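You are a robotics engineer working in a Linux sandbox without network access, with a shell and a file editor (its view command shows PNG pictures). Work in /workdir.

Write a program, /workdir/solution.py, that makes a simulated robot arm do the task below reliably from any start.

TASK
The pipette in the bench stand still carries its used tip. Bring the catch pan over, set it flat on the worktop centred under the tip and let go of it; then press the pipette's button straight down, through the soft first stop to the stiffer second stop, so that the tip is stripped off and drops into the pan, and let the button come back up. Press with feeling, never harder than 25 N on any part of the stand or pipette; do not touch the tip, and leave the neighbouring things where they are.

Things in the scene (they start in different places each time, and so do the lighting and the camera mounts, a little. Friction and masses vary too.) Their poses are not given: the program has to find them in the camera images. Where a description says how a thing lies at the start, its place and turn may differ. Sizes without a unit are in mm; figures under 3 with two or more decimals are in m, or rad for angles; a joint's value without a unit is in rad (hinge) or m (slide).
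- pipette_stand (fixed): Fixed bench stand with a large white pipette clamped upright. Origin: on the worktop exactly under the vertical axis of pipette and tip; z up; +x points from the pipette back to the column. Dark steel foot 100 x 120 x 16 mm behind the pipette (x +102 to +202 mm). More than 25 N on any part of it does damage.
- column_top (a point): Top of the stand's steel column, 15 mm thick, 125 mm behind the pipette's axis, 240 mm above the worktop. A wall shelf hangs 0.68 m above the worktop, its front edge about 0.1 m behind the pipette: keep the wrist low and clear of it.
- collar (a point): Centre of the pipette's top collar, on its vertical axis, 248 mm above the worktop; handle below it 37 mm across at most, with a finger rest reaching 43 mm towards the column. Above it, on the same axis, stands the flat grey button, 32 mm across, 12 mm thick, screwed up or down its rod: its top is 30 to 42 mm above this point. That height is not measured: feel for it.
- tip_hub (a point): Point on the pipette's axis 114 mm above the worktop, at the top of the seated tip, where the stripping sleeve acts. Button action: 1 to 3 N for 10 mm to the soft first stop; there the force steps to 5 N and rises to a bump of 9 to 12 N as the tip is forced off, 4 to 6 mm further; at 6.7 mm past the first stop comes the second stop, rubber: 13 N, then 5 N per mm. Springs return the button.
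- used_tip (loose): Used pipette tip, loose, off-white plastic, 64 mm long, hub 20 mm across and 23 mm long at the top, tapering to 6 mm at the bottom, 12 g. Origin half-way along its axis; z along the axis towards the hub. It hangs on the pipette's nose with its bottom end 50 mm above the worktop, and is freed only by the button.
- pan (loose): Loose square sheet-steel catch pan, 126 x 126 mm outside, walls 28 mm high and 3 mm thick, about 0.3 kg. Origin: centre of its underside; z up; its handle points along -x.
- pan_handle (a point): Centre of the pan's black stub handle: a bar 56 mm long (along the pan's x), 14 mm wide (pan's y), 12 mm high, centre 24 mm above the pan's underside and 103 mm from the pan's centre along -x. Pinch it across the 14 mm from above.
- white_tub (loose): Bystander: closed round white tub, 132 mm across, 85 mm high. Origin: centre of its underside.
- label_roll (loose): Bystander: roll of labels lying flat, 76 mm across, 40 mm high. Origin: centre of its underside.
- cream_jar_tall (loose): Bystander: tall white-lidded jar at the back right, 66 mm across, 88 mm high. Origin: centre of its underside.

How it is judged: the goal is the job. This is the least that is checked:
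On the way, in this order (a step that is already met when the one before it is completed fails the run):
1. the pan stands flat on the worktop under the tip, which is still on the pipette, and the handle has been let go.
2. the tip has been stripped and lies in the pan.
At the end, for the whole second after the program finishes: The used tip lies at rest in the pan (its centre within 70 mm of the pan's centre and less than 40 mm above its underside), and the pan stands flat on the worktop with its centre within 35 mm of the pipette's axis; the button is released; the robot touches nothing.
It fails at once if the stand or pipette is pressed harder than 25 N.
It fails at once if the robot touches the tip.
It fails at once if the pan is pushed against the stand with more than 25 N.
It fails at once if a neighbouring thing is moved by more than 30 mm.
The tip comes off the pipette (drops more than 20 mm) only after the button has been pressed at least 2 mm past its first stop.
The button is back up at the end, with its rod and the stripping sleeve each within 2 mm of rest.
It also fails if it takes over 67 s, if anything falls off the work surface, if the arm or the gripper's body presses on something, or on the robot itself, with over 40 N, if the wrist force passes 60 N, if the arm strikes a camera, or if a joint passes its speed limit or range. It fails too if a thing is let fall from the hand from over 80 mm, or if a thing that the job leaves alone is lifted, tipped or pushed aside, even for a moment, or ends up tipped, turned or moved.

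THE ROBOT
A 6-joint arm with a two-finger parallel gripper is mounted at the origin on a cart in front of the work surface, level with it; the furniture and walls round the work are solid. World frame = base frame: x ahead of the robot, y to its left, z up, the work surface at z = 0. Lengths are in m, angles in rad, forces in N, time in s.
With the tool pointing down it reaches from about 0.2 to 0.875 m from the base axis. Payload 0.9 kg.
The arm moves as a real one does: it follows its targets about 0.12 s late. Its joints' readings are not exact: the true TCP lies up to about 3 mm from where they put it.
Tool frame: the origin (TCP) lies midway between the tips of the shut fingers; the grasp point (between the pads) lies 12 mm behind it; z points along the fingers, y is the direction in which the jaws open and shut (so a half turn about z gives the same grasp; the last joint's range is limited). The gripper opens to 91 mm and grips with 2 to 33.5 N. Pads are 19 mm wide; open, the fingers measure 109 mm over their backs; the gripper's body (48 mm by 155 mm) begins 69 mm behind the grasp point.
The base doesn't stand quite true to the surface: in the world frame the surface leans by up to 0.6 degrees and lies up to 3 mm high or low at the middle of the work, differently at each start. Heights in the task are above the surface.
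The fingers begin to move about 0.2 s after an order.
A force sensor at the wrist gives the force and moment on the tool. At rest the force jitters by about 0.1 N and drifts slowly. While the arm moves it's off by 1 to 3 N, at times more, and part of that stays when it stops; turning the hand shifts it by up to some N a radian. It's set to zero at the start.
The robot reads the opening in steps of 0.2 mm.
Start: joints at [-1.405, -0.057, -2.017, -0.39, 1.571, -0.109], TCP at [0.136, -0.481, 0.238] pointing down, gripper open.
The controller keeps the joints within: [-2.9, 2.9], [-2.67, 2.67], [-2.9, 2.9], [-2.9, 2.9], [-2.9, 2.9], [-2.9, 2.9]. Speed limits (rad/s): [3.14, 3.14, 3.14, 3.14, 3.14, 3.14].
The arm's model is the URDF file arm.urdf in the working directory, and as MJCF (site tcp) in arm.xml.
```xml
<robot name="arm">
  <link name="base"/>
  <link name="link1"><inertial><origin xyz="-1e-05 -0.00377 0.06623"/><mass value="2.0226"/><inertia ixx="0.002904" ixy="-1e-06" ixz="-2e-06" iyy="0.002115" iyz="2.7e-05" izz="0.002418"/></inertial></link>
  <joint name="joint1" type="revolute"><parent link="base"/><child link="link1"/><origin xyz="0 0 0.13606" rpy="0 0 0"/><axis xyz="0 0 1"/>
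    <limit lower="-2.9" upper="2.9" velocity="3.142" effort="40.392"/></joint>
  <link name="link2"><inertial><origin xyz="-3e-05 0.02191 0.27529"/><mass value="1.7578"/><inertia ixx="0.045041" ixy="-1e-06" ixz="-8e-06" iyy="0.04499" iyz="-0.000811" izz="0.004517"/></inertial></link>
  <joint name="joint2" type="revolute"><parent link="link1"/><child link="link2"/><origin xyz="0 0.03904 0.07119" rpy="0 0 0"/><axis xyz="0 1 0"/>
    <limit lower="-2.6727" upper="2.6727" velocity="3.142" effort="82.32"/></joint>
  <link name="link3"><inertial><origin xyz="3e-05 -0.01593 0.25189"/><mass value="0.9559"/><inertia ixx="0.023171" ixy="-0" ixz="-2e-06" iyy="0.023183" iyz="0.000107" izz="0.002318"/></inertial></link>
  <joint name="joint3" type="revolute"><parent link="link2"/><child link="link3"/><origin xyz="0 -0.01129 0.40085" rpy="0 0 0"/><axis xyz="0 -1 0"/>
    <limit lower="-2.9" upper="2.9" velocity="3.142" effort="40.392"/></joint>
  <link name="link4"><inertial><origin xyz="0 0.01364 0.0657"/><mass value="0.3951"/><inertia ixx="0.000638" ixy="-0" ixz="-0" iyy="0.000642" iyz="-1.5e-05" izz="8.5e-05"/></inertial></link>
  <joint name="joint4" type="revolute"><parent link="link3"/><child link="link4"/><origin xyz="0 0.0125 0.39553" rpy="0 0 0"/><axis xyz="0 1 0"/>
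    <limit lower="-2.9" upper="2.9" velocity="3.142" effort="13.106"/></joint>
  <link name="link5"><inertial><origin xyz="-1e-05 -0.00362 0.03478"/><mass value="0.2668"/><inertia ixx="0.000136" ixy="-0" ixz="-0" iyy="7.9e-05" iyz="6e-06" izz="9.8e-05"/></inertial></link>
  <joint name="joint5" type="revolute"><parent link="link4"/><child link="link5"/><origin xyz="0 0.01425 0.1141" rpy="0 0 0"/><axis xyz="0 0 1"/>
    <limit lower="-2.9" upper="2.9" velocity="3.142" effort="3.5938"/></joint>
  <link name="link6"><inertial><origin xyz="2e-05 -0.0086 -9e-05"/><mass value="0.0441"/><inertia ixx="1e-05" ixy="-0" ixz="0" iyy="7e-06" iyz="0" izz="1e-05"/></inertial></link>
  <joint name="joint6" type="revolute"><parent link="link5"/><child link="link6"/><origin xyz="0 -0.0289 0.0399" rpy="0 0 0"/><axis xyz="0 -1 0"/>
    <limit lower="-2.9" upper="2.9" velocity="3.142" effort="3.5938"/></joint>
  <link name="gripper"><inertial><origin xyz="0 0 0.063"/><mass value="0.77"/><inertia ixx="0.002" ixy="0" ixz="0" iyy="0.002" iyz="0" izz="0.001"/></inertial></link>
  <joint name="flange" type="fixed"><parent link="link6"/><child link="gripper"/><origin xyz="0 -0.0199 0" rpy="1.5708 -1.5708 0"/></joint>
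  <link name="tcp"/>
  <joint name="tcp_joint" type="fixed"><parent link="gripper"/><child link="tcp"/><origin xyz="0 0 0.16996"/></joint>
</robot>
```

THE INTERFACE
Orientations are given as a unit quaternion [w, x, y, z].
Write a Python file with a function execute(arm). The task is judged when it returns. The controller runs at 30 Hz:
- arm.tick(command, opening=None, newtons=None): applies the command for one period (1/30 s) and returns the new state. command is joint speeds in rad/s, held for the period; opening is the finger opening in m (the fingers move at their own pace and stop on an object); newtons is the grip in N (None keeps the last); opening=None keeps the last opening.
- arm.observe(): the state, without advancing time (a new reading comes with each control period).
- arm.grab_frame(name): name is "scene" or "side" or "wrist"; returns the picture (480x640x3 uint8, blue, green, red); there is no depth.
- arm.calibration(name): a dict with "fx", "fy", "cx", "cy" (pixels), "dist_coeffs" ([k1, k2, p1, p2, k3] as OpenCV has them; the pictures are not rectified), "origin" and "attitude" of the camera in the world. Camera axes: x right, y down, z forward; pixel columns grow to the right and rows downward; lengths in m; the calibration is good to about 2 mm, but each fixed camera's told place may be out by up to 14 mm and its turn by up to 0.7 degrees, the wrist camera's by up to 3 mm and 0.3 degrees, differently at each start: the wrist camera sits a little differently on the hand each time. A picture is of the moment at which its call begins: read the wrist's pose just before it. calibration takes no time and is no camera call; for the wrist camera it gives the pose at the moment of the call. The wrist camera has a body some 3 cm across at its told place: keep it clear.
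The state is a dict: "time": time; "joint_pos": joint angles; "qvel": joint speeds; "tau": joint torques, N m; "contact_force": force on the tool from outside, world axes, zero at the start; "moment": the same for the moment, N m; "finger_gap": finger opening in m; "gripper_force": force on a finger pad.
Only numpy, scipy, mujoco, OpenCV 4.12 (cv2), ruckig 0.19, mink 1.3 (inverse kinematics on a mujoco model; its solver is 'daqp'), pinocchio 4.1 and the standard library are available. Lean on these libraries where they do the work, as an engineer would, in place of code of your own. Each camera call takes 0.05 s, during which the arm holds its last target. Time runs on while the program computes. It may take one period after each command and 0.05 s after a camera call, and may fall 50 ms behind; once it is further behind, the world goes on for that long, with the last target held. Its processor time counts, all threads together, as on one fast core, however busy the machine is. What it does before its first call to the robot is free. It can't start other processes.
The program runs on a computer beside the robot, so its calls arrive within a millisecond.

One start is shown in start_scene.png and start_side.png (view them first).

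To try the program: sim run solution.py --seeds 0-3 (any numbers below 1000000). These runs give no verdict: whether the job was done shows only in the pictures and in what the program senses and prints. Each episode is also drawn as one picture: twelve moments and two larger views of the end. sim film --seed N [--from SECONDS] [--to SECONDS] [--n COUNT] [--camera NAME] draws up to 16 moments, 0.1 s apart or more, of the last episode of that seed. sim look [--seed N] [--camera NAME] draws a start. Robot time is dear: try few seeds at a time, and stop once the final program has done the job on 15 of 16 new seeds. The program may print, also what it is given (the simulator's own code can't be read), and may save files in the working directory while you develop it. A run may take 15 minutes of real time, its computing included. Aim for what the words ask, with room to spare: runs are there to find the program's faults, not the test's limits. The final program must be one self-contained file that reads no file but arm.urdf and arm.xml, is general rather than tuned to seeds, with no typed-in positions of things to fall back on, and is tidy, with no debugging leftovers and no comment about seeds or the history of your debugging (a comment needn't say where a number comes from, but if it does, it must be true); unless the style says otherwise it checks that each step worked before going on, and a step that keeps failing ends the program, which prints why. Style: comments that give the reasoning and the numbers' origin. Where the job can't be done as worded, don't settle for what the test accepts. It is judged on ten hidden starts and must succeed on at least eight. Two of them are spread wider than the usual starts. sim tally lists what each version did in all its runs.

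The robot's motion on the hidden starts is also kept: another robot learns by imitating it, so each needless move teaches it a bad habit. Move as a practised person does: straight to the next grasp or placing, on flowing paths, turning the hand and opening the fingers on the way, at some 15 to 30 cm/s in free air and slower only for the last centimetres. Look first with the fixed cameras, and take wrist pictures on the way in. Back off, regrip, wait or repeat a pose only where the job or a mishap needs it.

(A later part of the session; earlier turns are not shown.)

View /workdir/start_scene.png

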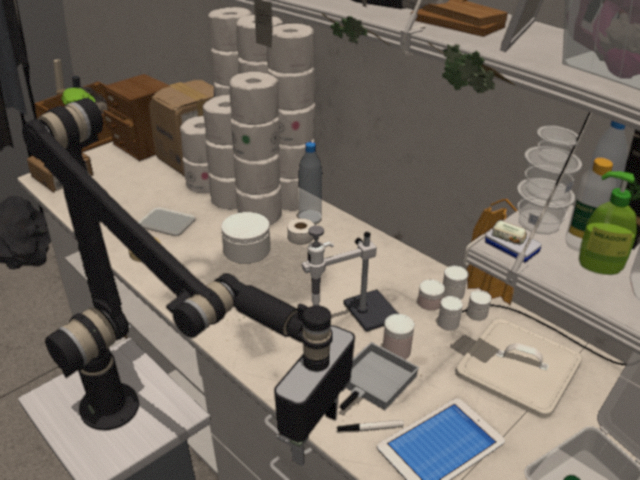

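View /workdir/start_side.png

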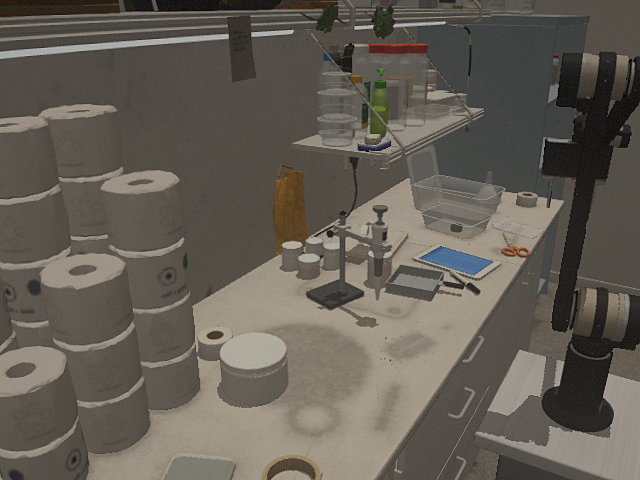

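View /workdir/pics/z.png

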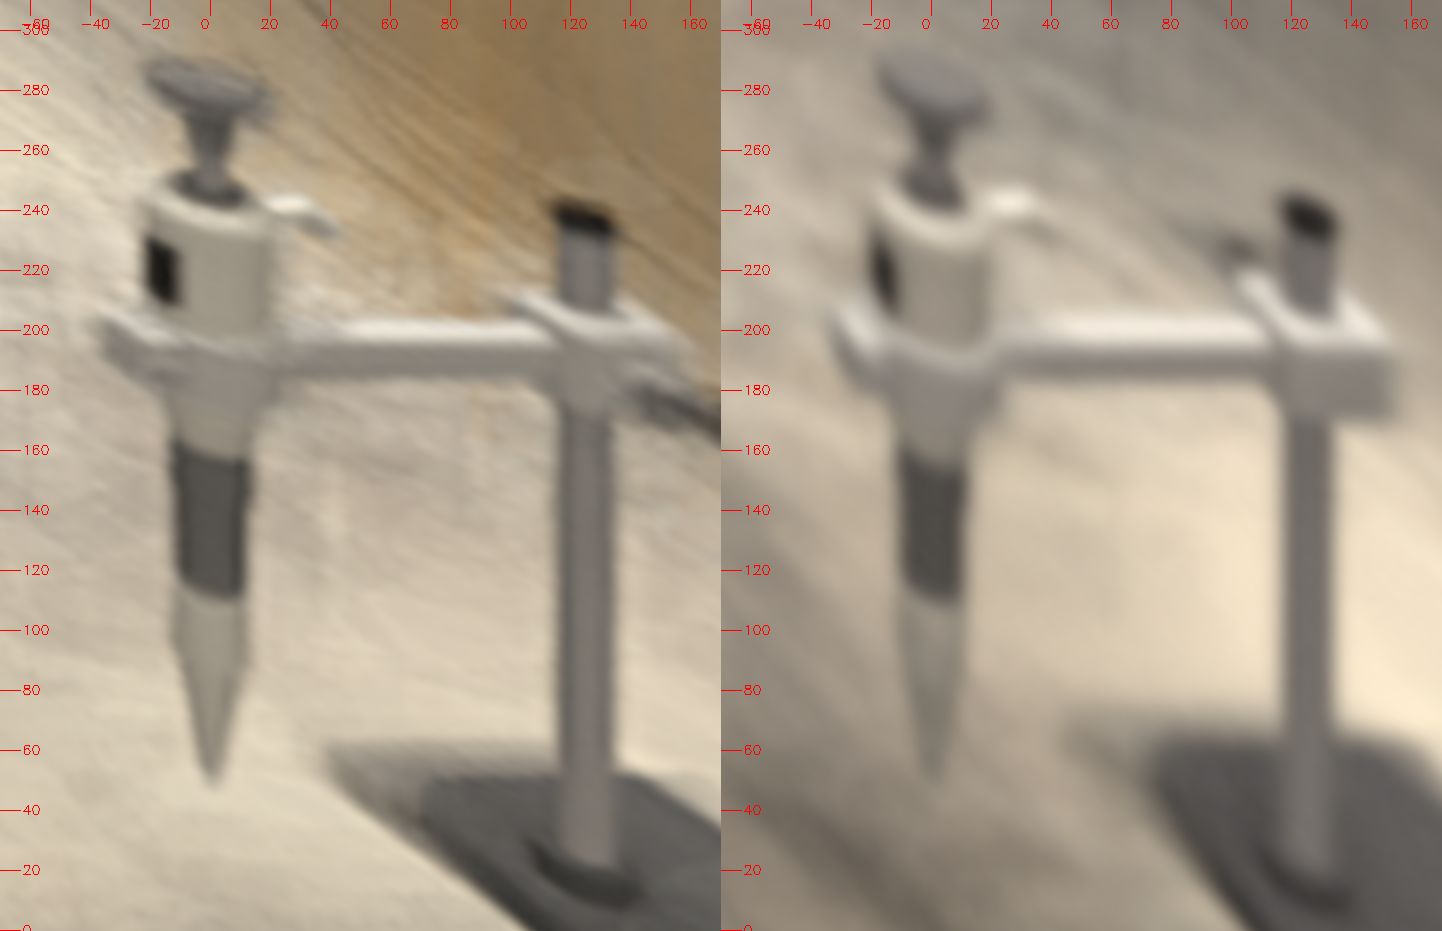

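```bash
cd /workdir; cat > solution.py <<'E'
"""Put the catch pan under the pipette's tip, then strip the tip into it.

Seeing: every thing is a small model of its edges. A sweep over the worktop finds it roughly; a
Kalman filter then fits the edges, estimating the cameras' mounting errors and the worktop's lean
along with the things' places. One wrist picture of the pan therefore also corrects where the fixed
cameras put the stand.

Moving: each move is one smooth curve of hand poses (x, y, z, yaw, lean), run through with a
jerk-limited speed and bent on the way by what the wrist camera sees. Contacts are made by feel.

Lengths are in m. Sizes come from the task's description unless a comment says otherwise.
"""
import os

import cv2
import mink
import mujoco
import numpy as np
import ruckig
from numpy.lib.stride_tricks import sliding_window_view
from scipy.interpolate import BSpline
from scipy.ndimage import maximum_filter
from scipy.spatial.transform import Rotation

cv2.setNumThreads(1)

DT = 1 / 30
UP = np.array([0., 0., 1.])
FIXED_CAMERAS = ("side", "scene")
TRIES = 3

# The part of the worktop that is searched: from its front edge to the limit of the arm's reach.
BENCH_LO, BENCH_HI = np.array([.28, -.51]), np.array([.82, .51])
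# Turns that are searched: the handle and the pipette must face the robot's side to be usable.
YAWS = np.arange(-1.4, 1.41, .1)

# The wrist camera sits 81 mm ahead of the fingers (from its calibration) and the pipette will be
# only 103 mm ahead of them, so an upright hand would drive the camera into the pipette. Leaning the
# hand back about the pinch axis by 22 degrees brings the camera to 24 mm ahead of the fingers.
LEAN = np.radians(22)
GRASP = np.array([-.100, 0., .023])  # grasp point in the pan's frame: the middle of the handle
PAD_DEPTH = .012                     # grasp point to finger tips
HANDLE_WIDTH = .014
OPENING = .044                       # 15 mm of play on either side of the handle
GRIP = 33.5                          # all there is: the pan's weight twists the pads with 0.3 N m
SLIDE_HEIGHT = .011                  # half the 22 mm between the pan's rim and the tip's end

BUTTON_TOP = .284                    # middle of its range, 0.278 to 0.290
PRESS_FORCE = 16.5                   # above the 12 N bump and the second stop's 13 N, well under 25 N


class Failed(Exception):
    """The job cannot go on; the message says why."""


def rot_z(angle):
    c, s = np.cos(angle), np.sin(angle)
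    return np.array([[c, -s, 0.], [s, c, 0.], [0., 0., 1.]])


def smoothstep(x):
    x = np.clip(x, 0., 1.)
    return x * x * (3 - 2 * x)


# ------------------------------------------------------------------------------------ edge models
# A model is a function of the camera's place in the thing's frame (`eye`) and of a density `k`. It
# gives a row for each edge point in sight: place, tangent, outward direction, polarity. Polarity 1
# means darker inside than outside; 0 means that it depends on the light.

def line(a, b, outward, polarity, n):
    a, b = np.asarray(a, float), np.asarray(b, float)
    along = (np.arange(n)[:, None] + .5) / n
    rest = np.concatenate([(b - a) / np.linalg.norm(b - a), outward, [polarity]])
    return np.hstack([a + along * (b - a), np.tile(rest, (n, 1))])


def rectangle(x, half_x, half_y, z, polarity, n, eye=None, near=True):
    """A level rectangle; given `eye`, only its sides that face it (`near`) or that do not."""
    rows = [np.zeros((0, 10))]
    for ox, oy in ((1, 0), (-1, 0), (0, 1), (0, -1)):
        middle, outward = np.array([x + ox * half_x, oy * half_y, z]), np.array([ox, oy, 0.])
        half = np.array([-oy * half_x, ox * half_y, 0.])
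        if eye is None or ((eye - middle) @ outward > 0) == near:
            rows.append(line(middle - half, middle + half, outward, polarity, n))
    return np.vstack(rows)


def dark_box(x, half_x, half_y, bottom, top, n, eye):
    """Outline of a dark box seen from above: its near bottom edges and its far top edges."""
    return np.vstack([rectangle(x, half_x, half_y, bottom, 1, n, eye, near=True),
                      rectangle(x, half_x, half_y, top, 1, n, eye, near=False)])


def rod(x, bottom, r_bottom, top, r_top, polarity, n, eye):
    """The two outlines of an upright cylinder or cone."""
    across = np.array([eye[1], x - eye[0], 0.])
    across /= np.linalg.norm(across)
    return np.vstack([line([x, 0, bottom] + r_bottom * side, [x, 0, top] + r_top * side, side, polarity, n)
                      for side in (across, -across)])


def ring(z, radius, polarity, n, eye=None, near=True):
    """A level circle; given `eye`, only the arc that faces it (`near`) or that does not."""
    turn = np.arange(n) * 2 * np.pi / n
    c, s, zero = np.cos(turn), np.sin(turn), np.zeros(n)
    rows = np.column_stack([radius * c, radius * s, zero + z, -s, c, zero, c, s, zero, zero + polarity])
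    return rows if eye is None else rows[(c * eye[0] + s * eye[1] > radius) == near]


def pan_edges(eye, k):
    return np.vstack([rectangle(0, .0615, .0615, .028, 0, 6 * k),                 # rim
                      rectangle(0, .063, .063, 0., 0, 5 * k, eye, near=True),     # foot of the near walls
                      rectangle(0, .060, .060, .003, 0, 4 * k, eye, near=False),  # floor at the far walls
                      dark_box(-.103, .028, .007, .018, .030, 6 * k, eye)])       # handle


def button_edges(eye, k):
    return ring(BUTTON_TOP, .016, 0, 16 * k)


def stand_edges(eye, k):
    return np.vstack([dark_box(.152, .05, .06, 0., .016, 6 * k, eye),        # foot
                      rod(.125, .05, .0075, .17, .0075, 0, 4 * k, eye),      # column below the clamp
                      rod(.125, .22, .0075, .24, .0075, 1, k, eye),          # and above it
                      rod(0, .115, .010, .160, .0105, 1, 4 * k, eye),        # sleeve, measured in pictures
                      rod(0, .050, .003, .091, .010, 0, 2 * k, eye),         # taper of the tip
                      ring(BUTTON_TOP, .016, 0, 8 * k, eye, near=False)])


BYSTANDERS = {"tub": (.066, .085), "roll": (.038, .040), "jar": (.033, .088)}  # radius, height


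def bystander_edges(name):
    radius, height = BYSTANDERS[name]

    def edges(eye, k):
        rows = [ring(height, radius, 0, 24 * k), ring(0., radius, 0, 20 * k, eye),
                rod(0, 0., radius, height, radius, 0, 2 * k, eye)]
        if name == "roll":
            rows.append(ring(height, .019, 1, 16 * k))  # its dark core, measured in pictures
        return np.vstack(rows)
    return edges


# ----------------------------------------------------------------------------------------- seeing

class View:
    """One picture with its calibration. `shade` is log brightness, so that an edge's strength does
    not depend on how bright the light is; it is NaN where the robot hides the scene."""

    def __init__(self, name, calibration, image):
        self.name, self.lens = name, calibration
        self.origin = np.asarray(calibration["origin"], float)
        self.axes = Rotation.from_quat(calibration["attitude"], scalar_first=True).as_matrix()
        self.shade = np.log(cv2.cvtColor(image, cv2.COLOR_BGR2GRAY).astype(np.float32) + 12)

    def pixels(self, points, origin, axes):
        local = (points - origin.astype(points.dtype)) @ axes.astype(points.dtype)
        depth = np.maximum(local[..., 2], 1e-3)
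        x, y = local[..., 0] / depth, local[..., 1] / depth
        k1, k2, p1, p2, k3 = map(float, self.lens["dist_coeffs"])
        r2 = np.minimum(x * x + y * y, 1.)  # far outside the picture the polynomial would fold back
        gain = 1 + r2 * (k1 + r2 * (k2 + r2 * k3)) + 2 * (p1 * y + p2 * x)
        return np.stack([self.lens["fx"] * (x * gain + p2 * r2) + self.lens["cx"],
                         self.lens["fy"] * (y * gain + p1 * r2) + self.lens["cy"]], -1)

    def hide(self, points):
        """Blank out the convex body with these corners."""
        hull = cv2.convexHull(self.pixels(points, self.origin, self.axes).astype(np.int32))
        cv2.fillConvexPoly(self.shade, hull, np.nan)


class Scene:
    """What is known of the things' places: an iterated Kalman filter over their edges.

    Things stand at (x, y, yaw) in the bench frame, which is the world frame set true to the worktop.
    """
    # Spreads before any picture: about half the stated limits for the cameras (shift, turn), the
    # worktop (height, lean) and the button's height; next to no knowledge of the things.
    SPREADS = {"side": [.007] * 3 + [.006] * 3, "scene": [.007] * 3 + [.006] * 3,
               "wrist": [.0015] * 3 + [.0025] * 3, "bench": [.002, .005, .005], "button": [.004],
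               "stand": [.1, .1, .5], "pan": [.1, .1, .5]}
    EDGE_NOISE = 1.5  # px; more than one point's scatter, because neighbours on an edge err alike

    def __init__(self):
        ends = np.cumsum([len(s) for s in self.SPREADS.values()])
        self.index = {name: np.arange(end - len(s), end) for (name, s), end in zip(self.SPREADS.items(), ends)}
        self.x = np.zeros(ends[-1])
        self.cov = np.diag(np.concatenate(list(self.SPREADS.values())) ** 2)

    def __getitem__(self, name):
        return self.x[self.index[name]]

    def restart(self, thing, pose):
        """Forget where a thing was, and start again from a rough pose."""
        i = self.index[thing]
        self.x[i] = pose
        self.cov[i, :] = self.cov[:, i] = 0.
        self.cov[i, i] = np.square(self.SPREADS[thing])

    def bench(self, x):
        """Shift and rotation from the bench frame to the world; it leans about the work's middle."""
        height, lean_x, lean_y = x[self.index["bench"]]
        turn = cv2.Rodrigues(np.array([lean_x, lean_y, 0.]))[0]
        middle = np.append((BENCH_LO + BENCH_HI) / 2, 0.)
        return middle + height * UP - turn @ middle, turn

    def to_world(self, points):
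        shift, turn = self.bench(self.x)
        return points @ turn.T + shift

    def camera(self, view, x):
        """The view's corrected origin and axes in the bench frame."""
        shift, turn = self.bench(x)
        error = x[self.index[view.name]]
        return (turn.T @ (view.origin + view.axes @ error[:3] - shift),
                turn.T @ view.axes @ cv2.Rodrigues(error[3:])[0])

    def sweep(self, view, model, lo, hi, yaws, cell=.003):
        """Score the model at every second cell from `lo` to `hi`, for each yaw: 1 if the picture has
        a clear edge of the right direction at every model point, about 0 on clutter.

        The picture is warped onto a level plane at each height that the model uses. There a shift of
        the thing is a shift of the plane, so all places are scored at once by adding windows."""
        origin, axes = self.camera(view, self.x)
        centre = np.append((lo + hi) / 2, 0.)
        templates = []
        for yaw in yaws:
            turn = rot_z(yaw)
            rows = model(turn.T @ (origin - centre), 1)
            templates.append([rows[:, i:i + 3] @ turn.T for i in (0, 3, 6)] + [rows[:, 9] > 0])
        extent = np.vstack([template[0] for template in templates])
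        pad = int(np.abs(extent[:, :2]).max() / cell) + 2
        size = np.round((hi - lo) / cell).astype(int) + 1
        plane = np.zeros((*(size + 2 * pad), 3), np.float32)
        plane[..., :2] = lo + cell * (np.moveaxis(np.indices(size + 2 * pad), 0, -1) - pad)
        pixels_per_cell = cell * view.lens["fx"] / np.linalg.norm(origin - centre)
        shade = cv2.GaussianBlur(view.shade, (0, 0), max(.5, .4 * pixels_per_cell))
        levels, fields = np.unique(extent[:, 2].round(4)), []
        for z in levels:
            plane[..., 2] = z
            warped = cv2.remap(shade, view.pixels(plane, origin, axes), None, cv2.INTER_LINEAR, borderValue=np.nan)
            gx, gy = (cv2.patchNaNs(cv2.Sobel(warped, -1, i, 1 - i, scale=1 / 8), 0) for i in (0, 1))
            strength = np.sqrt(gx * gx + gy * gy + .03 ** 2)  # 3 % a cell is a clear edge already
            gx, gy = gx / strength, gy / strength
            # The direction for edges with a polarity, its doubled angle for those without.
            fields += [cv2.blur(f, (3, 3)) for f in (gx, gy, gx * gx - gy * gy, 2 * gx * gy)]
        windows = sliding_window_view(np.array(fields), size, (1, 2))[..., ::2, ::2]
        scores = []
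        for points, tangents, outward, signed in templates:
            rays = centre + points - origin
            normals = np.cross(tangents - rays * tangents[:, 2:] / rays[:, 2:], UP)
            normals *= np.where((normals * outward).sum(1) < 0, -1, 1)[:, None]
            angle = (np.arctan2(normals[:, 1], normals[:, 0]) * np.where(signed, 1, 2)).astype(np.float32)
            f = 4 * np.searchsorted(levels, points[:, 2].round(4)) + np.where(signed, 0, 2)
            i, j = np.round(points[:, :2] / cell).astype(int).T + pad
            scores.append((np.tensordot(np.cos(angle), windows[f, i, j], 1)
                           + np.tensordot(np.sin(angle), windows[f + 1, i, j], 1)) / len(points))
        return np.array(scores)

    def search_near(self, view, model, pose, reach, turns, cell=.002):
        """The best pose within `reach` of `pose` in one view, and its score."""
        lo, yaws = pose[:2] - reach, pose[2] + np.asarray(turns)
        scores = self.sweep(view, model, lo, pose[:2] + reach, yaws, cell)
        k, i, j = np.unravel_index(scores.argmax(), scores.shape)
        return np.array([lo[0] + 2 * cell * i, lo[1] + 2 * cell * j, yaws[k]]), scores.max()

    def project(self, view, thing, points, x):
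        px, py, yaw = x[self.index[thing]]
        placed = points @ rot_z(yaw).T + [px, py, 0.]
        placed[:, 2] += x[self.index["button"]] * (points[:, 2] > .26)  # only the button is that high
        return view.pixels(placed, *self.camera(view, x))

    def match(self, view, thing, rows, x, reach):
        """Look up to `reach` pixels to either side of each model point for its edge in the picture.
        Returns the points that have one, the edges' pixels and their normals."""
        points = rows[:, :3]
        at, along, out = (self.project(view, thing, points + step, x)
                          for step in (0., 1e-3 * rows[:, 3:6], 1e-3 * rows[:, 6:9]))
        along = (along - at) / np.linalg.norm(along - at, axis=1, keepdims=True)
        normal = along[:, ::-1] * [1, -1]
        normal *= np.where((normal * (out - at)).sum(1) < 0, -1, 1)[:, None]
        offsets = np.arange(-reach - 1, reach + 1.1, .5)
        rays = at[:, None] + offsets[:, None] * normal[:, None]
        profile = np.mean([cv2.remap(view.shade, (rays + s * along[:, None]).astype(np.float32), None,
                                     cv2.INTER_LINEAR, borderValue=np.nan) for s in (-1, 0, 1)], 0)
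        slope, offsets = np.nan_to_num(profile[:, 4:] - profile[:, :-4]), offsets[2:-2]
        slope = np.where(rows[:, 9:] > 0, slope, np.abs(slope))
        peaks = np.zeros_like(slope)
        peaks[:, 1:-1] = slope[:, 1:-1] * (slope[:, 1:-1] > np.maximum(slope[:, :-2], slope[:, 2:]))
        best = (np.minimum(peaks, .3) * np.exp(-.5 * (offsets / reach) ** 2)).argmax(1)
        found = np.flatnonzero(peaks[np.arange(len(rows)), best] > .05)
        before, peak, after = (slope[found, best[found] + i] for i in (-1, 0, 1))
        offset = offsets[best[found]] + .25 * (after - before) / (2 * peak - before - after)
        return points[found], at[found] + offset[:, None] * normal[found], normal[found]

    def fit(self, view, thing, model, seen_at):
        """Fold one view of a thing into the estimate. `seen_at` is where a sweep saw it."""
        free = np.concatenate([self.index[name] for name in (view.name, "bench", "button", thing)])
        prior, information = self.x.copy(), np.linalg.inv(self.cov)
        x = prior.copy()
        x[self.index[thing]] = seen_at
        eye = rot_z(seen_at[2]).T @ (self.camera(view, x)[0] - np.append(seen_at[:2], 0.))
        rows = model(eye, 3)
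        for reach in (5, 4, 3, 2):
            points, edges, normals = self.match(view, thing, rows, x, reach)

            def miss(state):
                return ((self.project(view, thing, points, state) - edges) * normals).sum(1)
            residual = miss(x)
            jacobian = np.zeros((len(points), len(x)))
            for i in free:
                jacobian[:, i] = (miss(x + 1e-6 * (np.arange(len(x)) == i)) - residual) / 1e-6
            step = np.zeros(len(x))
            for _ in range(3):  # Cauchy weights discount shadows and the edges of other things
                weight = 1 / (1 + ((residual + jacobian @ step) / (.3 * reach)) ** 2) / self.EDGE_NOISE ** 2
                hessian = information + (jacobian.T * weight) @ jacobian
                step = np.linalg.solve(hessian, information @ (prior - x) - (jacobian.T * weight) @ residual)
            x = x + step
        self.x, self.cov = x, np.linalg.inv(hessian)

    def find(self, views, thing, model, disagreement):
        """Search the whole worktop in the fixed views, which may differ by `disagreement`."""
        cell = .003
        scores = [self.sweep(view, model, BENCH_LO, BENCH_HI, YAWS, cell) for view in views]
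        width = 2 * round(disagreement / (4 * cell)) + 1
        joint = sum(maximum_filter(s, (3, width, width)) for s in scores)
        k, i, j = np.unravel_index(joint.argmax(), joint.shape)
        rough = np.append(BENCH_LO + 2 * cell * np.array([i, j]), YAWS[k])
        self.restart(thing, rough)
        if not self.refine(views, thing, model, disagreement / 2 + 2 * cell):
            raise Failed(f"the {thing} is not to be seen on the worktop")

    def refine(self, views, thing, model, reach, turn=.15):
        """Update a thing from the views that show it within `reach` of where it is believed to be."""
        turns = np.arange(-turn, turn + .01, .05)
        sightings = [(view, *self.search_near(view, model, self[thing], reach, turns)) for view in views]
        sightings = [s for s in sightings if s[2] > .25]
        for view, pose, _ in sorted(sightings, key=lambda s: -s[2]):
            if view.name == "wrist":  # the joints' errors, and so the camera's, differ from pose to pose
                i = self.index["wrist"]
                self.cov[i, i] += np.square([.0007] * 3 + [.0015] * 3)
            self.fit(view, thing, model, pose)
        return bool(sightings)

    def bystanders(self, views):
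        """{name: (x, y)} of the neighbouring things that can be made out."""
        cell, found = .003, {}
        for name in BYSTANDERS:
            joint = sum(maximum_filter(self.sweep(view, bystander_edges(name), BENCH_LO, BENCH_HI, [0.], cell)[0], 2)
                        for view in views)
            found[name] = BENCH_LO + 2 * cell * (np.array(np.unravel_index(joint.argmax(), joint.shape)) - .5)
        return found


# --------------------------------------------------------------------------------------- the robot

def hand_axes(yaw, lean):
    """Tool axes for a hand pointing down, camera side towards `yaw`, wrist leaned back by `lean`."""
    c, s = np.cos(lean), np.sin(lean)
    return rot_z(yaw) @ np.array([[c, 0., s], [0., -1., 0.], [s, 0., -c]])


def corners(lo, hi):
    return np.array(np.meshgrid(*zip(lo, hi))).reshape(3, -1).T


def curve(*controls):
    """Poses along the B-spline that runs from the first control pose to the last."""
    degree = min(3, len(controls) - 1)
    knots = np.r_[[0] * degree, np.linspace(0, 1, len(controls) - degree + 1), [1] * degree]
    return BSpline(knots, np.array(controls), degree)(np.linspace(0, 1, 200))


class Robot:
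    """Drives the hand through poses (x, y, z of the TCP, yaw, lean)."""
    SPEED, ACCELERATION, JERK = .28, .6, 3.
    METRES_PER_UNIT = np.array([1., 1., 1., .15, .15])  # a turn counts as the swing of the pan's far rim
    JOINT_SPEED = 2.6                                   # rad/s, under the limit of 3.14

    def __init__(self, model):
        self.body = mink.Configuration(model)
        self.task = mink.FrameTask("tcp", "site", position_cost=1., orientation_cost=.3)
        self.limits = [mink.ConfigurationLimit(model)]

    def connect(self, arm):
        self.arm, self.state = arm, arm.observe()
        self.joints = np.array(self.state["joint_pos"])  # the controller's target, not the reading
        place, axes = self.tcp(self.joints)
        self.pose = np.r_[place, np.arctan2(axes[1, 0], axes[0, 0]), np.arcsin(axes[2, 0])]

    def tcp(self, joints):
        self.body.update(np.asarray(joints))
        return self.body.data.site("tcp").xpos.copy(), self.body.data.site("tcp").xmat.reshape(3, 3).copy()

    def height(self):
        return self.tcp(self.state["joint_pos"])[0][2]

    def solve(self, pose, joints, iterations=2):
        self.body.update(joints)
        self.task.set_target(mink.SE3.from_rotation_and_translation(
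            mink.SO3.from_matrix(hand_axes(*pose[3:])), pose[:3]))
        for _ in range(iterations):
            self.body.integrate_inplace(mink.solve_ik(self.body, [self.task], 1., "daqp", 1e-6, limits=self.limits), 1.)
        return self.body.q

    def step(self, pose, opening=None, newtons=None):
        speeds = (self.solve(pose, self.joints) - self.joints) / DT
        speeds /= max(1., np.abs(speeds).max() / self.JOINT_SPEED)
        self.state = self.arm.tick(speeds, opening, newtons)
        self.joints, self.pose = self.joints + speeds * DT, np.array(pose)

    def hold(self, seconds, until=lambda: False):
        for _ in range(round(seconds / DT)):
            if until():
                break
            self.step(self.pose)

    def fingers(self, opening, newtons=None):
        self.step(self.pose, opening, newtons)

    def force(self):
        return np.array(self.state["contact_force"])

    def look(self, name):
        """Take a picture and blank out the robot in it."""
        self.state = self.arm.observe()
        view = View(name, self.arm.calibration(name), self.arm.grab_frame(name))
        place, axes = self.tcp(self.state["joint_pos"])
        half_gap = self.state["finger_gap"] / 2
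        for side in (1, -1):
            finger = np.vstack([corners([-.012, half_gap - .003, .003], [.012, half_gap + .010, .003]),
                                corners([-.014, half_gap - .003, -.08], [.014, half_gap + .030, -.08])])
            view.hide(place + (finger * [1, side, 1]) @ axes.T)
        if name == "wrist":
            view.shade[415:] = np.nan  # the gripper's body fills the foot of the picture
            return view
        view.hide(place + corners([-.03, -.085, -.18], [.03, .085, -.075]) @ axes.T)
        ball = .045 * np.vstack([np.eye(3), -np.eye(3), corners([-.58] * 3, [.58] * 3)])
        joints = self.body.data.xpos
        for a, b in zip(joints[2:-1], joints[3:]):
            view.hide(np.vstack([a + ball, b + ball]))
        return view

    def follow(self, path, look_at=None, on_picture=None):
        """Run along a path of poses. When `look_at` metres of it are left, a wrist picture goes to
        `on_picture`, which returns a better end pose or None; the rest of the path bends to meet it."""
        run = np.r_[0, np.cumsum(np.linalg.norm(np.diff(path, axis=0) * self.METRES_PER_UNIT, axis=1))]
        order, timing = ruckig.InputParameter(1), ruckig.Trajectory(1)
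        order.current_position, order.target_position = [0.], [run[-1]]
        order.max_velocity, order.max_acceleration, order.max_jerk = [self.SPEED], [self.ACCELERATION], [self.JERK]
        ruckig.Ruckig(1).calculate(order, timing)
        t, bend, bend_from, catch_up = 0., np.zeros(5), 0., 0.
        while t < timing.duration:
            picture_due = look_at is not None and run[-1] - timing.at_time(t + DT)[0][0] < look_at
            # The target stands still during the 0.05 s of a picture: half of that is made up in the
            # period before it and half in the one after, so that the lagging arm keeps its pace.
            t, catch_up = t + DT + catch_up + .025 * picture_due, .025 * picture_due
            s = timing.at_time(min(t, timing.duration))[0][0]
            share = smoothstep((s - bend_from) / (.7 * (run[-1] - bend_from)))
            self.step(np.array([np.interp(s, run, column) for column in path.T]) + share * bend)
            if picture_due:
                look_at, goal = None, on_picture(self.look("wrist"))
                if goal is None:
                    path_left = None
                    return False
                bend, bend_from = goal - path[-1], s
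        return True


# --------------------------------------------------------------------------------- planning the carry

# The pan and the hand that holds it, as boxes in the pan's frame: centre x, y; half x, y; bottom, top.
# The hand's boxes enclose the stated sizes at the lean of 22 degrees.
CARRIED = np.array([[0., 0., .063, .063, 0., .028],        # pan
                    [-.105, 0., .042, .035, .008, .090],   # handle and fingers, opened to let go
                    [-.150, 0., .046, .078, .078, .230],   # gripper's body
                    [-.076, .015, .018, .018, .162, .198]])  # wrist camera

# The stand as upright cylinders in its own frame: x, y, radius, bottom, top. The clamp's sizes were
# measured in pictures. The foot is a fence of points along its outline.
STAND = np.array([[0., 0., .010, .050, .114], [0., 0., .019, .114, .290],      # tip, pipette
                  [-.025, 0., .012, .185, .205], [.045, 0., .025, .185, .245],  # clamp's lug, finger rest
                  [.085, 0., .020, .185, .205], [.125, 0., .008, 0., .240]]     # clamp's arm, column
                 + [[x, y, 0., 0., .016] for x, y in rectangle(.152, .051, .061, 0., 0, 5)[:, :2]]
                 + [[x, y, 0., 0., .016] for x in (.102, .202) for y in (-.06, .06)])


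def clearance(pan_poses, cylinders):
    """Gap between the carried boxes and each cylinder, for pan poses (x, y, z, yaw). A vertical gap
    counts double, because heights are known about twice as well as places."""
    x, y, z, yaw = (pan_poses[..., i, None] for i in range(4))
    cx, cy, radius, bottom, top = cylinders.T
    ahead = (cx - x) * np.cos(yaw) + (cy - y) * np.sin(yaw)
    left = (cy - y) * np.cos(yaw) - (cx - x) * np.sin(yaw)
    gaps = []
    for bx, by, half_x, half_y, low, high in CARRIED:
        dx, dy = np.abs(ahead - bx) - half_x, np.abs(left - by) - half_y
        beside = np.hypot(np.maximum(dx, 0), np.maximum(dy, 0)) + np.minimum(np.maximum(dx, dy), 0) - radius
        gaps.append(np.maximum(beside, 2 * np.maximum(z + low - top, bottom - z - high)))
    return np.min(gaps, 0)


def carry_curve(start, end, bulge, height, n):
    """Pan poses (x, y, z, yaw) from `start` to `end`, both (x, y, yaw): straight up at first, along a
    parabola whose middle is `bulge` to the left of the straight way, and low under the tip."""
    s = smoothstep(np.linspace(0, 1, n))[:, None]
    chord = end[:2] - start[:2]
    length = max(np.linalg.norm(chord), 1e-6)
    xy = start[:2] + s * chord + 4 * s * (1 - s) * bulge * np.array([-chord[1], chord[0]]) / length
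    gone, to_go = np.linalg.norm(xy - start[:2], axis=1), np.linalg.norm(xy - end[:2], axis=1)
    # The tip comes over the pan's corner at 89 mm from its centre: be low 20 mm before that.
    z = SLIDE_HEIGHT + (height - SLIDE_HEIGHT) * smoothstep((to_go - .11) / (.04 + .5 * height))
    z *= np.sqrt(np.tanh(gone / (.015 + .2 * height)))
    z -= (SLIDE_HEIGHT - .006) * np.exp(-to_go / .006)  # the last 6 mm down are made by feel
    return np.column_stack([xy, np.maximum(z, 0.), start[2] + smoothstep(s / .9) * (end[2] - start[2])])


def plan_carry(pan, stand, bystanders):
    """The shortest, least turning carry that leaves room round everything and suits the arm."""
    cylinders = STAND.copy()
    cylinders[:, :2] = STAND[:, :2] @ rot_z(stand[2])[:2, :2].T + stand[:2]
    cylinders = np.vstack([cylinders] + [[*xy, BYSTANDERS[name][0], 0., BYSTANDERS[name][1]]
                                         for name, xy in bystanders.items()])
    options = [(np.append(stand[:2], pan[2] + turn), bulge, height) for turn in np.arange(-1.2, 1.21, .2)
               for bulge in (0, .015, -.015, .03, -.03, .06, -.06, .1, -.1) for height in (.025, .06, .11)]
    paths = np.array([carry_curve(pan, *option, 32) for option in options])
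    gaps = clearance(paths, cylinders).min(-1)
    # Leaned back, the wrist's first joint trails 0.32 m behind the pan's centre when the pan points
    # away from the base; the elbow folds to its limit when that joint is 0.09 m from the base's axis.
    heading = np.stack([np.cos(paths[..., 3]), np.sin(paths[..., 3])], -1)
    wrist_radius = np.linalg.norm(paths[..., :2] - .18 * heading, axis=-1) - .145
    off_radial = np.abs(paths[:, -1, 3] - np.arctan2(stand[1], stand[0]))
    cost = (np.linalg.norm(np.diff(paths, axis=1) * [1, 1, 1, .15], axis=-1).sum(1)
            + .05 * np.abs(paths[:, -1, 3] - pan[2]) + .5 * np.maximum(off_radial - .9, 0)
            + 3. * np.maximum(.17 - wrist_radius.min(1), 0)
            + 2000. * np.mean(np.maximum(.022 - gaps, 0) ** 2, 1) + 50. * np.maximum(.008 - gaps.min(1), 0))
    best = cost.argmin()
    return carry_curve(pan, *options[best], 200), gaps[best].min()


# ------------------------------------------------------------------------------------------ the job

class Job:
    def __init__(self, robot):
        self.robot, self.scene = robot, Scene()

    def hand_on_handle(self, x, y, z, yaw):
        """The hand's pose for holding the pan at this pose in the bench frame."""
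        grasp = self.scene.to_world(np.array([x, y, z]) + rot_z(yaw) @ GRASP)
        return np.r_[grasp + PAD_DEPTH * hand_axes(yaw, LEAN)[:, 2], yaw, LEAN]

    def grasp_pose(self):
        x, y, yaw = self.scene["pan"]
        return self.hand_on_handle(x, y, 0., yaw)

    def over_button(self, height, yaw):
        return np.r_[self.scene.to_world(np.append(self.scene["stand"][:2], height)), yaw, 0.]

    def survey(self):
        self.views = [self.robot.look(name) for name in FIXED_CAMERAS]
        self.scene.find(self.views, "stand", stand_edges, .075)
        self.scene.find(self.views, "pan", pan_edges, .024)

    def reach_for_pan(self):
        robot, scene = self.robot, self.scene
        start, goal = robot.pose, self.grasp_pose()
        above = goal + [0, 0, .23, 0, 0]
        via = (start + above) / 2
        via[2], via[4] = .27, 0.

        def on_picture(view):
            robot.arm_opening = OPENING
            if not scene.refine([view], "pan", pan_edges, .04, .1):
                return None
            self.views.append(view)
            robot.fingers(OPENING)
            return self.grasp_pose()
        robot.follow(curve(start, via, above, goal + [0, 0, .12, 0, 0], goal), .13, on_picture)

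    def run(self):
        robot, scene = self.robot, self.scene
        self.survey()
        print("fixed", scene["pan"], scene["stand"], robot.arm.observe()["time"])
        self.reach_for_pan()
        print("wrist", scene["pan"], scene["stand"], scene["bench"], scene["button"], robot.state["time"])
        robot.fingers(0., GRIP)
        others = scene.bystanders(self.views)
        path, gap = plan_carry(scene["pan"], scene["stand"], others)
        print(others, gap, path[-1], path[:, 2].max())
        if gap < 0:
            raise Failed("no way")
        robot.hold(1.5, lambda: robot.state["gripper_force"] > .9 * GRIP)
        print("gap", robot.state["finger_gap"], robot.state["time"])
        robot.follow(np.array([self.hand_on_handle(*p) for p in path]))
        base = robot.force()
        robot.look("side"), robot.look("wrist")
        for _ in range(40):
            robot.step(robot.pose - [0, 0, .012 * DT, 0, 0])
            if (robot.force() - base)[2] > 6:
                break
        robot.fingers(OPENING)
        views = [robot.look(name) for name in FIXED_CAMERAS]
        scene.restart("pan", path[-1, [0, 1, 3]])
        scene.refine(views, "pan", pan_edges, .03)
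        print("placed", scene["pan"][:2] - scene["stand"][:2])
        robot.hold(1., lambda: robot.state["finger_gap"] > .03)
        start = robot.pose
        goal = self.over_button(.297, start[3])
        back = np.r_[start[:2], 0, start[3], 0]

        def on_picture(view):
            print("button", scene.refine([view], "stand", button_edges, .02, 0.), scene["stand"], scene["button"])
            return self.over_button(.297, start[3])
        robot.fingers(OPENING)
        robot.follow(curve(start, start + [0, 0, .12, 0, 0], back + [0, 0, .26, 0, LEAN / 2], back + [0, 0, .345, 0, 0],
                           goal + [0, 0, .05, 0, 0], goal), .07, on_picture)
        robot.fingers(0.)
        robot.hold(1.)
        robot.look("wrist")
        base = robot.force()
        speed = .015
        for _ in range(200):
            push = (robot.force() - base)[2]
            if push > PRESS_FORCE or robot.pose[2] < goal[2] - .042:
                break
            if push > 4:
                speed = .004
            robot.step(robot.pose - [0, 0, speed * DT, 0, 0])
        robot.hold(.3)
        robot.follow(curve(robot.pose, robot.pose + [0, 0, .05, 0, 0]))
        robot.hold(.3)
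        [robot.look(n) for n in ("side", "scene", "wrist")]


def execute(arm):
    robot = Robot(mujoco.MjModel.from_xml_path("arm.xml"))
    robot.connect(arm)
    try:
        Job(robot).run()
    except Failed as reason:
        print("Stopped:", reason)
E
cat > dev/wrap.txt <<'E'

_execute=execute
def execute(arm):
    import pickle,time
    np.set_printoptions(precision=4,suppress=True)
    log={'ticks':[],'frames':[]}
    class P:
        def tick(s,c,opening=None,newtons=None):
            st=arm.tick(c,opening,newtons);log['ticks'].append((np.array(c),opening,st));return st
        def observe(s):return arm.observe()
        def calibration(s,n):return arm.calibration(n)
        def grab_frame(s,n):
            st,c=arm.observe(),arm.calibration(n);im=arm.grab_frame(n);log['frames'].append((n,c,im,st));return im
    try:_execute(P())
    finally:
        f='/workdir/data/r_%d.pkl'%(abs(log['frames'][0][1]['origin'][0])*1e7)
        pickle.dump(log,open(f,'wb'));print('LOG',f)
E
cat > dev/run.sh <<'E'
cd /workdir; cat solution.py dev/wrap.txt > dev/logged.py; sim run dev/logged.py --seeds $1 | tee data/last.txt
python - <<'P'
import re,os
for b in open('data/last.txt').read().split('seed ')[1:]:
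    m=re.search(r'LOG (\S+)',b)
    if m: os.replace(m[1],'data/s%s.pkl'%re.match(r'\d+',b)[0])
P
E
cat > dev/t4.py <<'E'
import sys;sys.path.insert(0,'.')
from solution import *
import pickle,glob,time
np.set_printoptions(precision=3,suppress=True)
D=[pickle.load(open(f,'rb')) for f in sorted(glob.glob('data/p0_*'))]
model=mujoco.MjModel.from_xml_path('arm.xml')
class A:
    def __init__(s,d):s.d=d
    def observe(s):return s.d['s']
    def calibration(s,n):return s.d[n][0]
    def grab_frame(s,n):return s.d[n][1]
tiles={'side':[],'scene':[]}
for i,d in enumerate(D):
    r=Robot(model);r.connect(A(d));j=Job(r);t=time.process_time();j.survey();sc=j.scene;t1=time.process_time()
    o=sc.bystanders(j.views);path,gap=plan_carry(sc['pan'],sc['stand'],o)
    print(i,sc['pan'],sc['stand'],*o.values(),f'gap {gap:.3f} turn {path[-1,3]-path[0,3]:.1f} h {path[:,2].max():.3f} t {t1-t:.2f} {time.process_time()-t1:.2f}')
    for v,(x0,y0) in zip(j.views,((170,160),(120,160))):
        im=d[v.name][1].copy();im[np.isnan(v.shade)]//=2;cam=sc.camera(v,sc.x)
        for m,p in [(pan_edges,sc['pan']),(stand_edges,sc['stand'])]+[(bystander_edges(n),np.r_[xy,0]) for n,xy in o.items()]:
            R=rot_z(p[2]);tt=np.r_[p[:2],0]
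            for u in v.pixels(m(R.T@(cam[0]-tt),2)[:,:3]@R.T+tt,*cam):cv2.circle(im,tuple(np.round(u).astype(int)),0,(0,255,0))
        cv2.polylines(im,[v.pixels(path[:,:3],*cam).astype(np.int32)],False,(0,0,255))
        tiles[v.name].append(cv2.putText(im[y0:y0+290,x0:x0+380].copy(),str(i),(5,20),0,.7,(0,0,255),2))
cv2.imwrite('pics/z.png',np.vstack([np.hstack(tiles['scene'][i:i+4]) for i in range(0,24,4)]))
E
OPENBLAS_NUM_THREADS=1 python dev/t4.py
```

View /workdir/pics/z.png

```text
0 [ 0.469  0.275 -0.051] [ 0.592  0.05  -0.242] [ 0.529 -0.219] [0.703 0.219] [ 0.631 -0.219] gap 0.021 turn -0.0 h 0.025 t 0.45 0.11
1 [ 0.528 -0.33  -0.49 ] [ 0.534 -0.031 -0.098] [0.511 0.309] [0.661 0.237] [ 0.619 -0.363] gap -0.000 turn -0.0 h 0.025 t 0.40 0.10
2 [ 0.636 -0.19  -0.243] [ 0.499 -0.016 -0.092] [0.541 0.273] [0.685 0.207] [ 0.793 -0.129] gap 0.008 turn 0.2 h 0.059 t 0.39 0.10
3 [ 0.482 -0.201 -0.104] [0.548 0.021 0.059] [0.541 0.219] [0.703 0.231] [ 0.655 -0.231] gap 0.021 turn -0.0 h 0.025 t 0.40 0.10
4 [ 0.535 -0.293 -0.437] [ 0.602  0.007 -0.297] [0.529 0.255] [0.679 0.207] [ 0.655 -0.219] gap 0.018 turn -0.0 h 0.025 t 0.41 0.10
5 [0.509 0.343 0.185] [ 0.577  0.009 -0.354] [ 0.535 -0.237] [0.727 0.219] [ 0.667 -0.225] gap 0.015 turn -0.0 h 0.025 t 0.41 0.09
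6 [ 0.56  -0.249  0.181] [ 0.483 -0.06  -0.047] [0.529 0.249] [0.721 0.207] [ 0.775 -0.153] gap 0.017 turn -0.0 h 0.025 t 0.40 0.10
7 [ 0.48  -0.368 -0.484] [0.56  0.146 0.16 ] [0.517 0.249] [0.571 0.117] [ 0.631 -0.291] gap -0.068 turn 1.0 h 0.025 t 0.40 0.10
8 [ 0.561  0.159 -0.569] [ 0.485 -0.056 -0.261] [ 0.523 -0.273] [0.727 0.231] [ 0.661 -0.249] gap 0.021 turn -0.0 h 0.025 t 0.38 0.10
9 [0.797 0.301 0.784] [0.44  0.117 0.248] [0.541 0.297] [0.715 0.261] [ 0.655 -0.213] gap -0.044 turn 0.2 h 0.110 t 0.41 0.10
10 [ 0.576  0.195 -0.435] [ 0.451 -0.087 -0.369] [ 0.409 -0.261] [0.733 0.189] [ 0.679 -0.261] gap 0.017 turn -0.4 h 0.025 t 0.40 0.10
11 [ 0.479  0.224 -0.059] [ 0.582  0.048 -0.26 ] [ 0.517 -0.285] [0.685 0.219] [ 0.619 -0.267] gap 0.021 turn -0.0 h 0.025 t 0.41 0.10
12 [0.502 0.168 0.114] [ 0.533  0.043 -0.259] [ 0.517 -0.273] [0.721 0.195] [ 0.697 -0.255] gap 0.022 turn -0.0 h 0.011 t 0.39 0.10
13 [0.578 0.143 0.226] [ 0.479 -0.059 -0.177] [ 0.547 -0.255] [0.691 0.117] [ 0.673 -0.249] gap 0.003 turn -0.0 h 0.025 t 0.42 0.11
14 [ 0.617  0.171 -0.284] [ 0.584 -0.058  0.002] [ 0.535 -0.195] [0.757 0.135] [ 0.661 -0.219] gap 0.016 turn -0.0 h 0.025 t 0.43 0.10
15 [0.492 0.293 0.132] [ 0.466  0.01  -0.424] [ 0.541 -0.231] [0.727 0.183] [ 0.667 -0.297] gap 0.021 turn -0.6 h 0.025 t 0.42 0.11
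16 [0.517 0.323 0.329] [ 0.455 -0.028  0.046] [ 0.529 -0.237] [0.691 0.183] [ 0.661 -0.237] gap 0.013 turn -0.0 h 0.025 t 0.42 0.10
17 [0.499 0.203 0.224] [ 0.435 -0.071 -0.317] [ 0.409 -0.201] [0.703 0.183] [ 0.667 -0.255] gap 0.003 turn -0.4 h 0.025 t 0.41 0.10
18 [0.572 0.19  0.363] [ 0.561  0.083 -0.259] [ 0.565 -0.201] [0.715 0.219] [ 0.673 -0.231] gap 0.016 turn -0.0 h 0.011 t 0.40 0.10
19 [ 0.56   0.165 -0.412] [ 0.583  0.074 -0.211] [ 0.547 -0.195] [0.703 0.243] [ 0.655 -0.189] gap 0.022 turn -0.0 h 0.011 t 0.39 0.10
20 [ 0.476 -0.298 -0.424] [0.538 0.039 0.141] [0.577 0.255] [0.691 0.231] [ 0.667 -0.255] gap 0.015 turn -0.0 h 0.025 t 0.41 0.10
21 [ 0.504 -0.185  0.046] [ 0.581  0.019 -0.243] [0.559 0.231] [0.673 0.201] [ 0.601 -0.207] gap -0.000 turn -0.0 h 0.025 t 0.40 0.10
22 [ 0.547  0.254 -0.396] [ 0.55  -0.046 -0.063] [ 0.547 -0.237] [0.673 0.201] [ 0.655 -0.231] gap 0.017 turn -0.0 h 0.025 t 0.39 0.10
23 [0.476 0.24  0.1  ] [ 0.506  0.08  -0.283] [ 0.571 -0.237] [0.673 0.201] [ 0.541 -0.369] gap 0.022 turn -0.0 h 0.018 t 0.41 0.10
```

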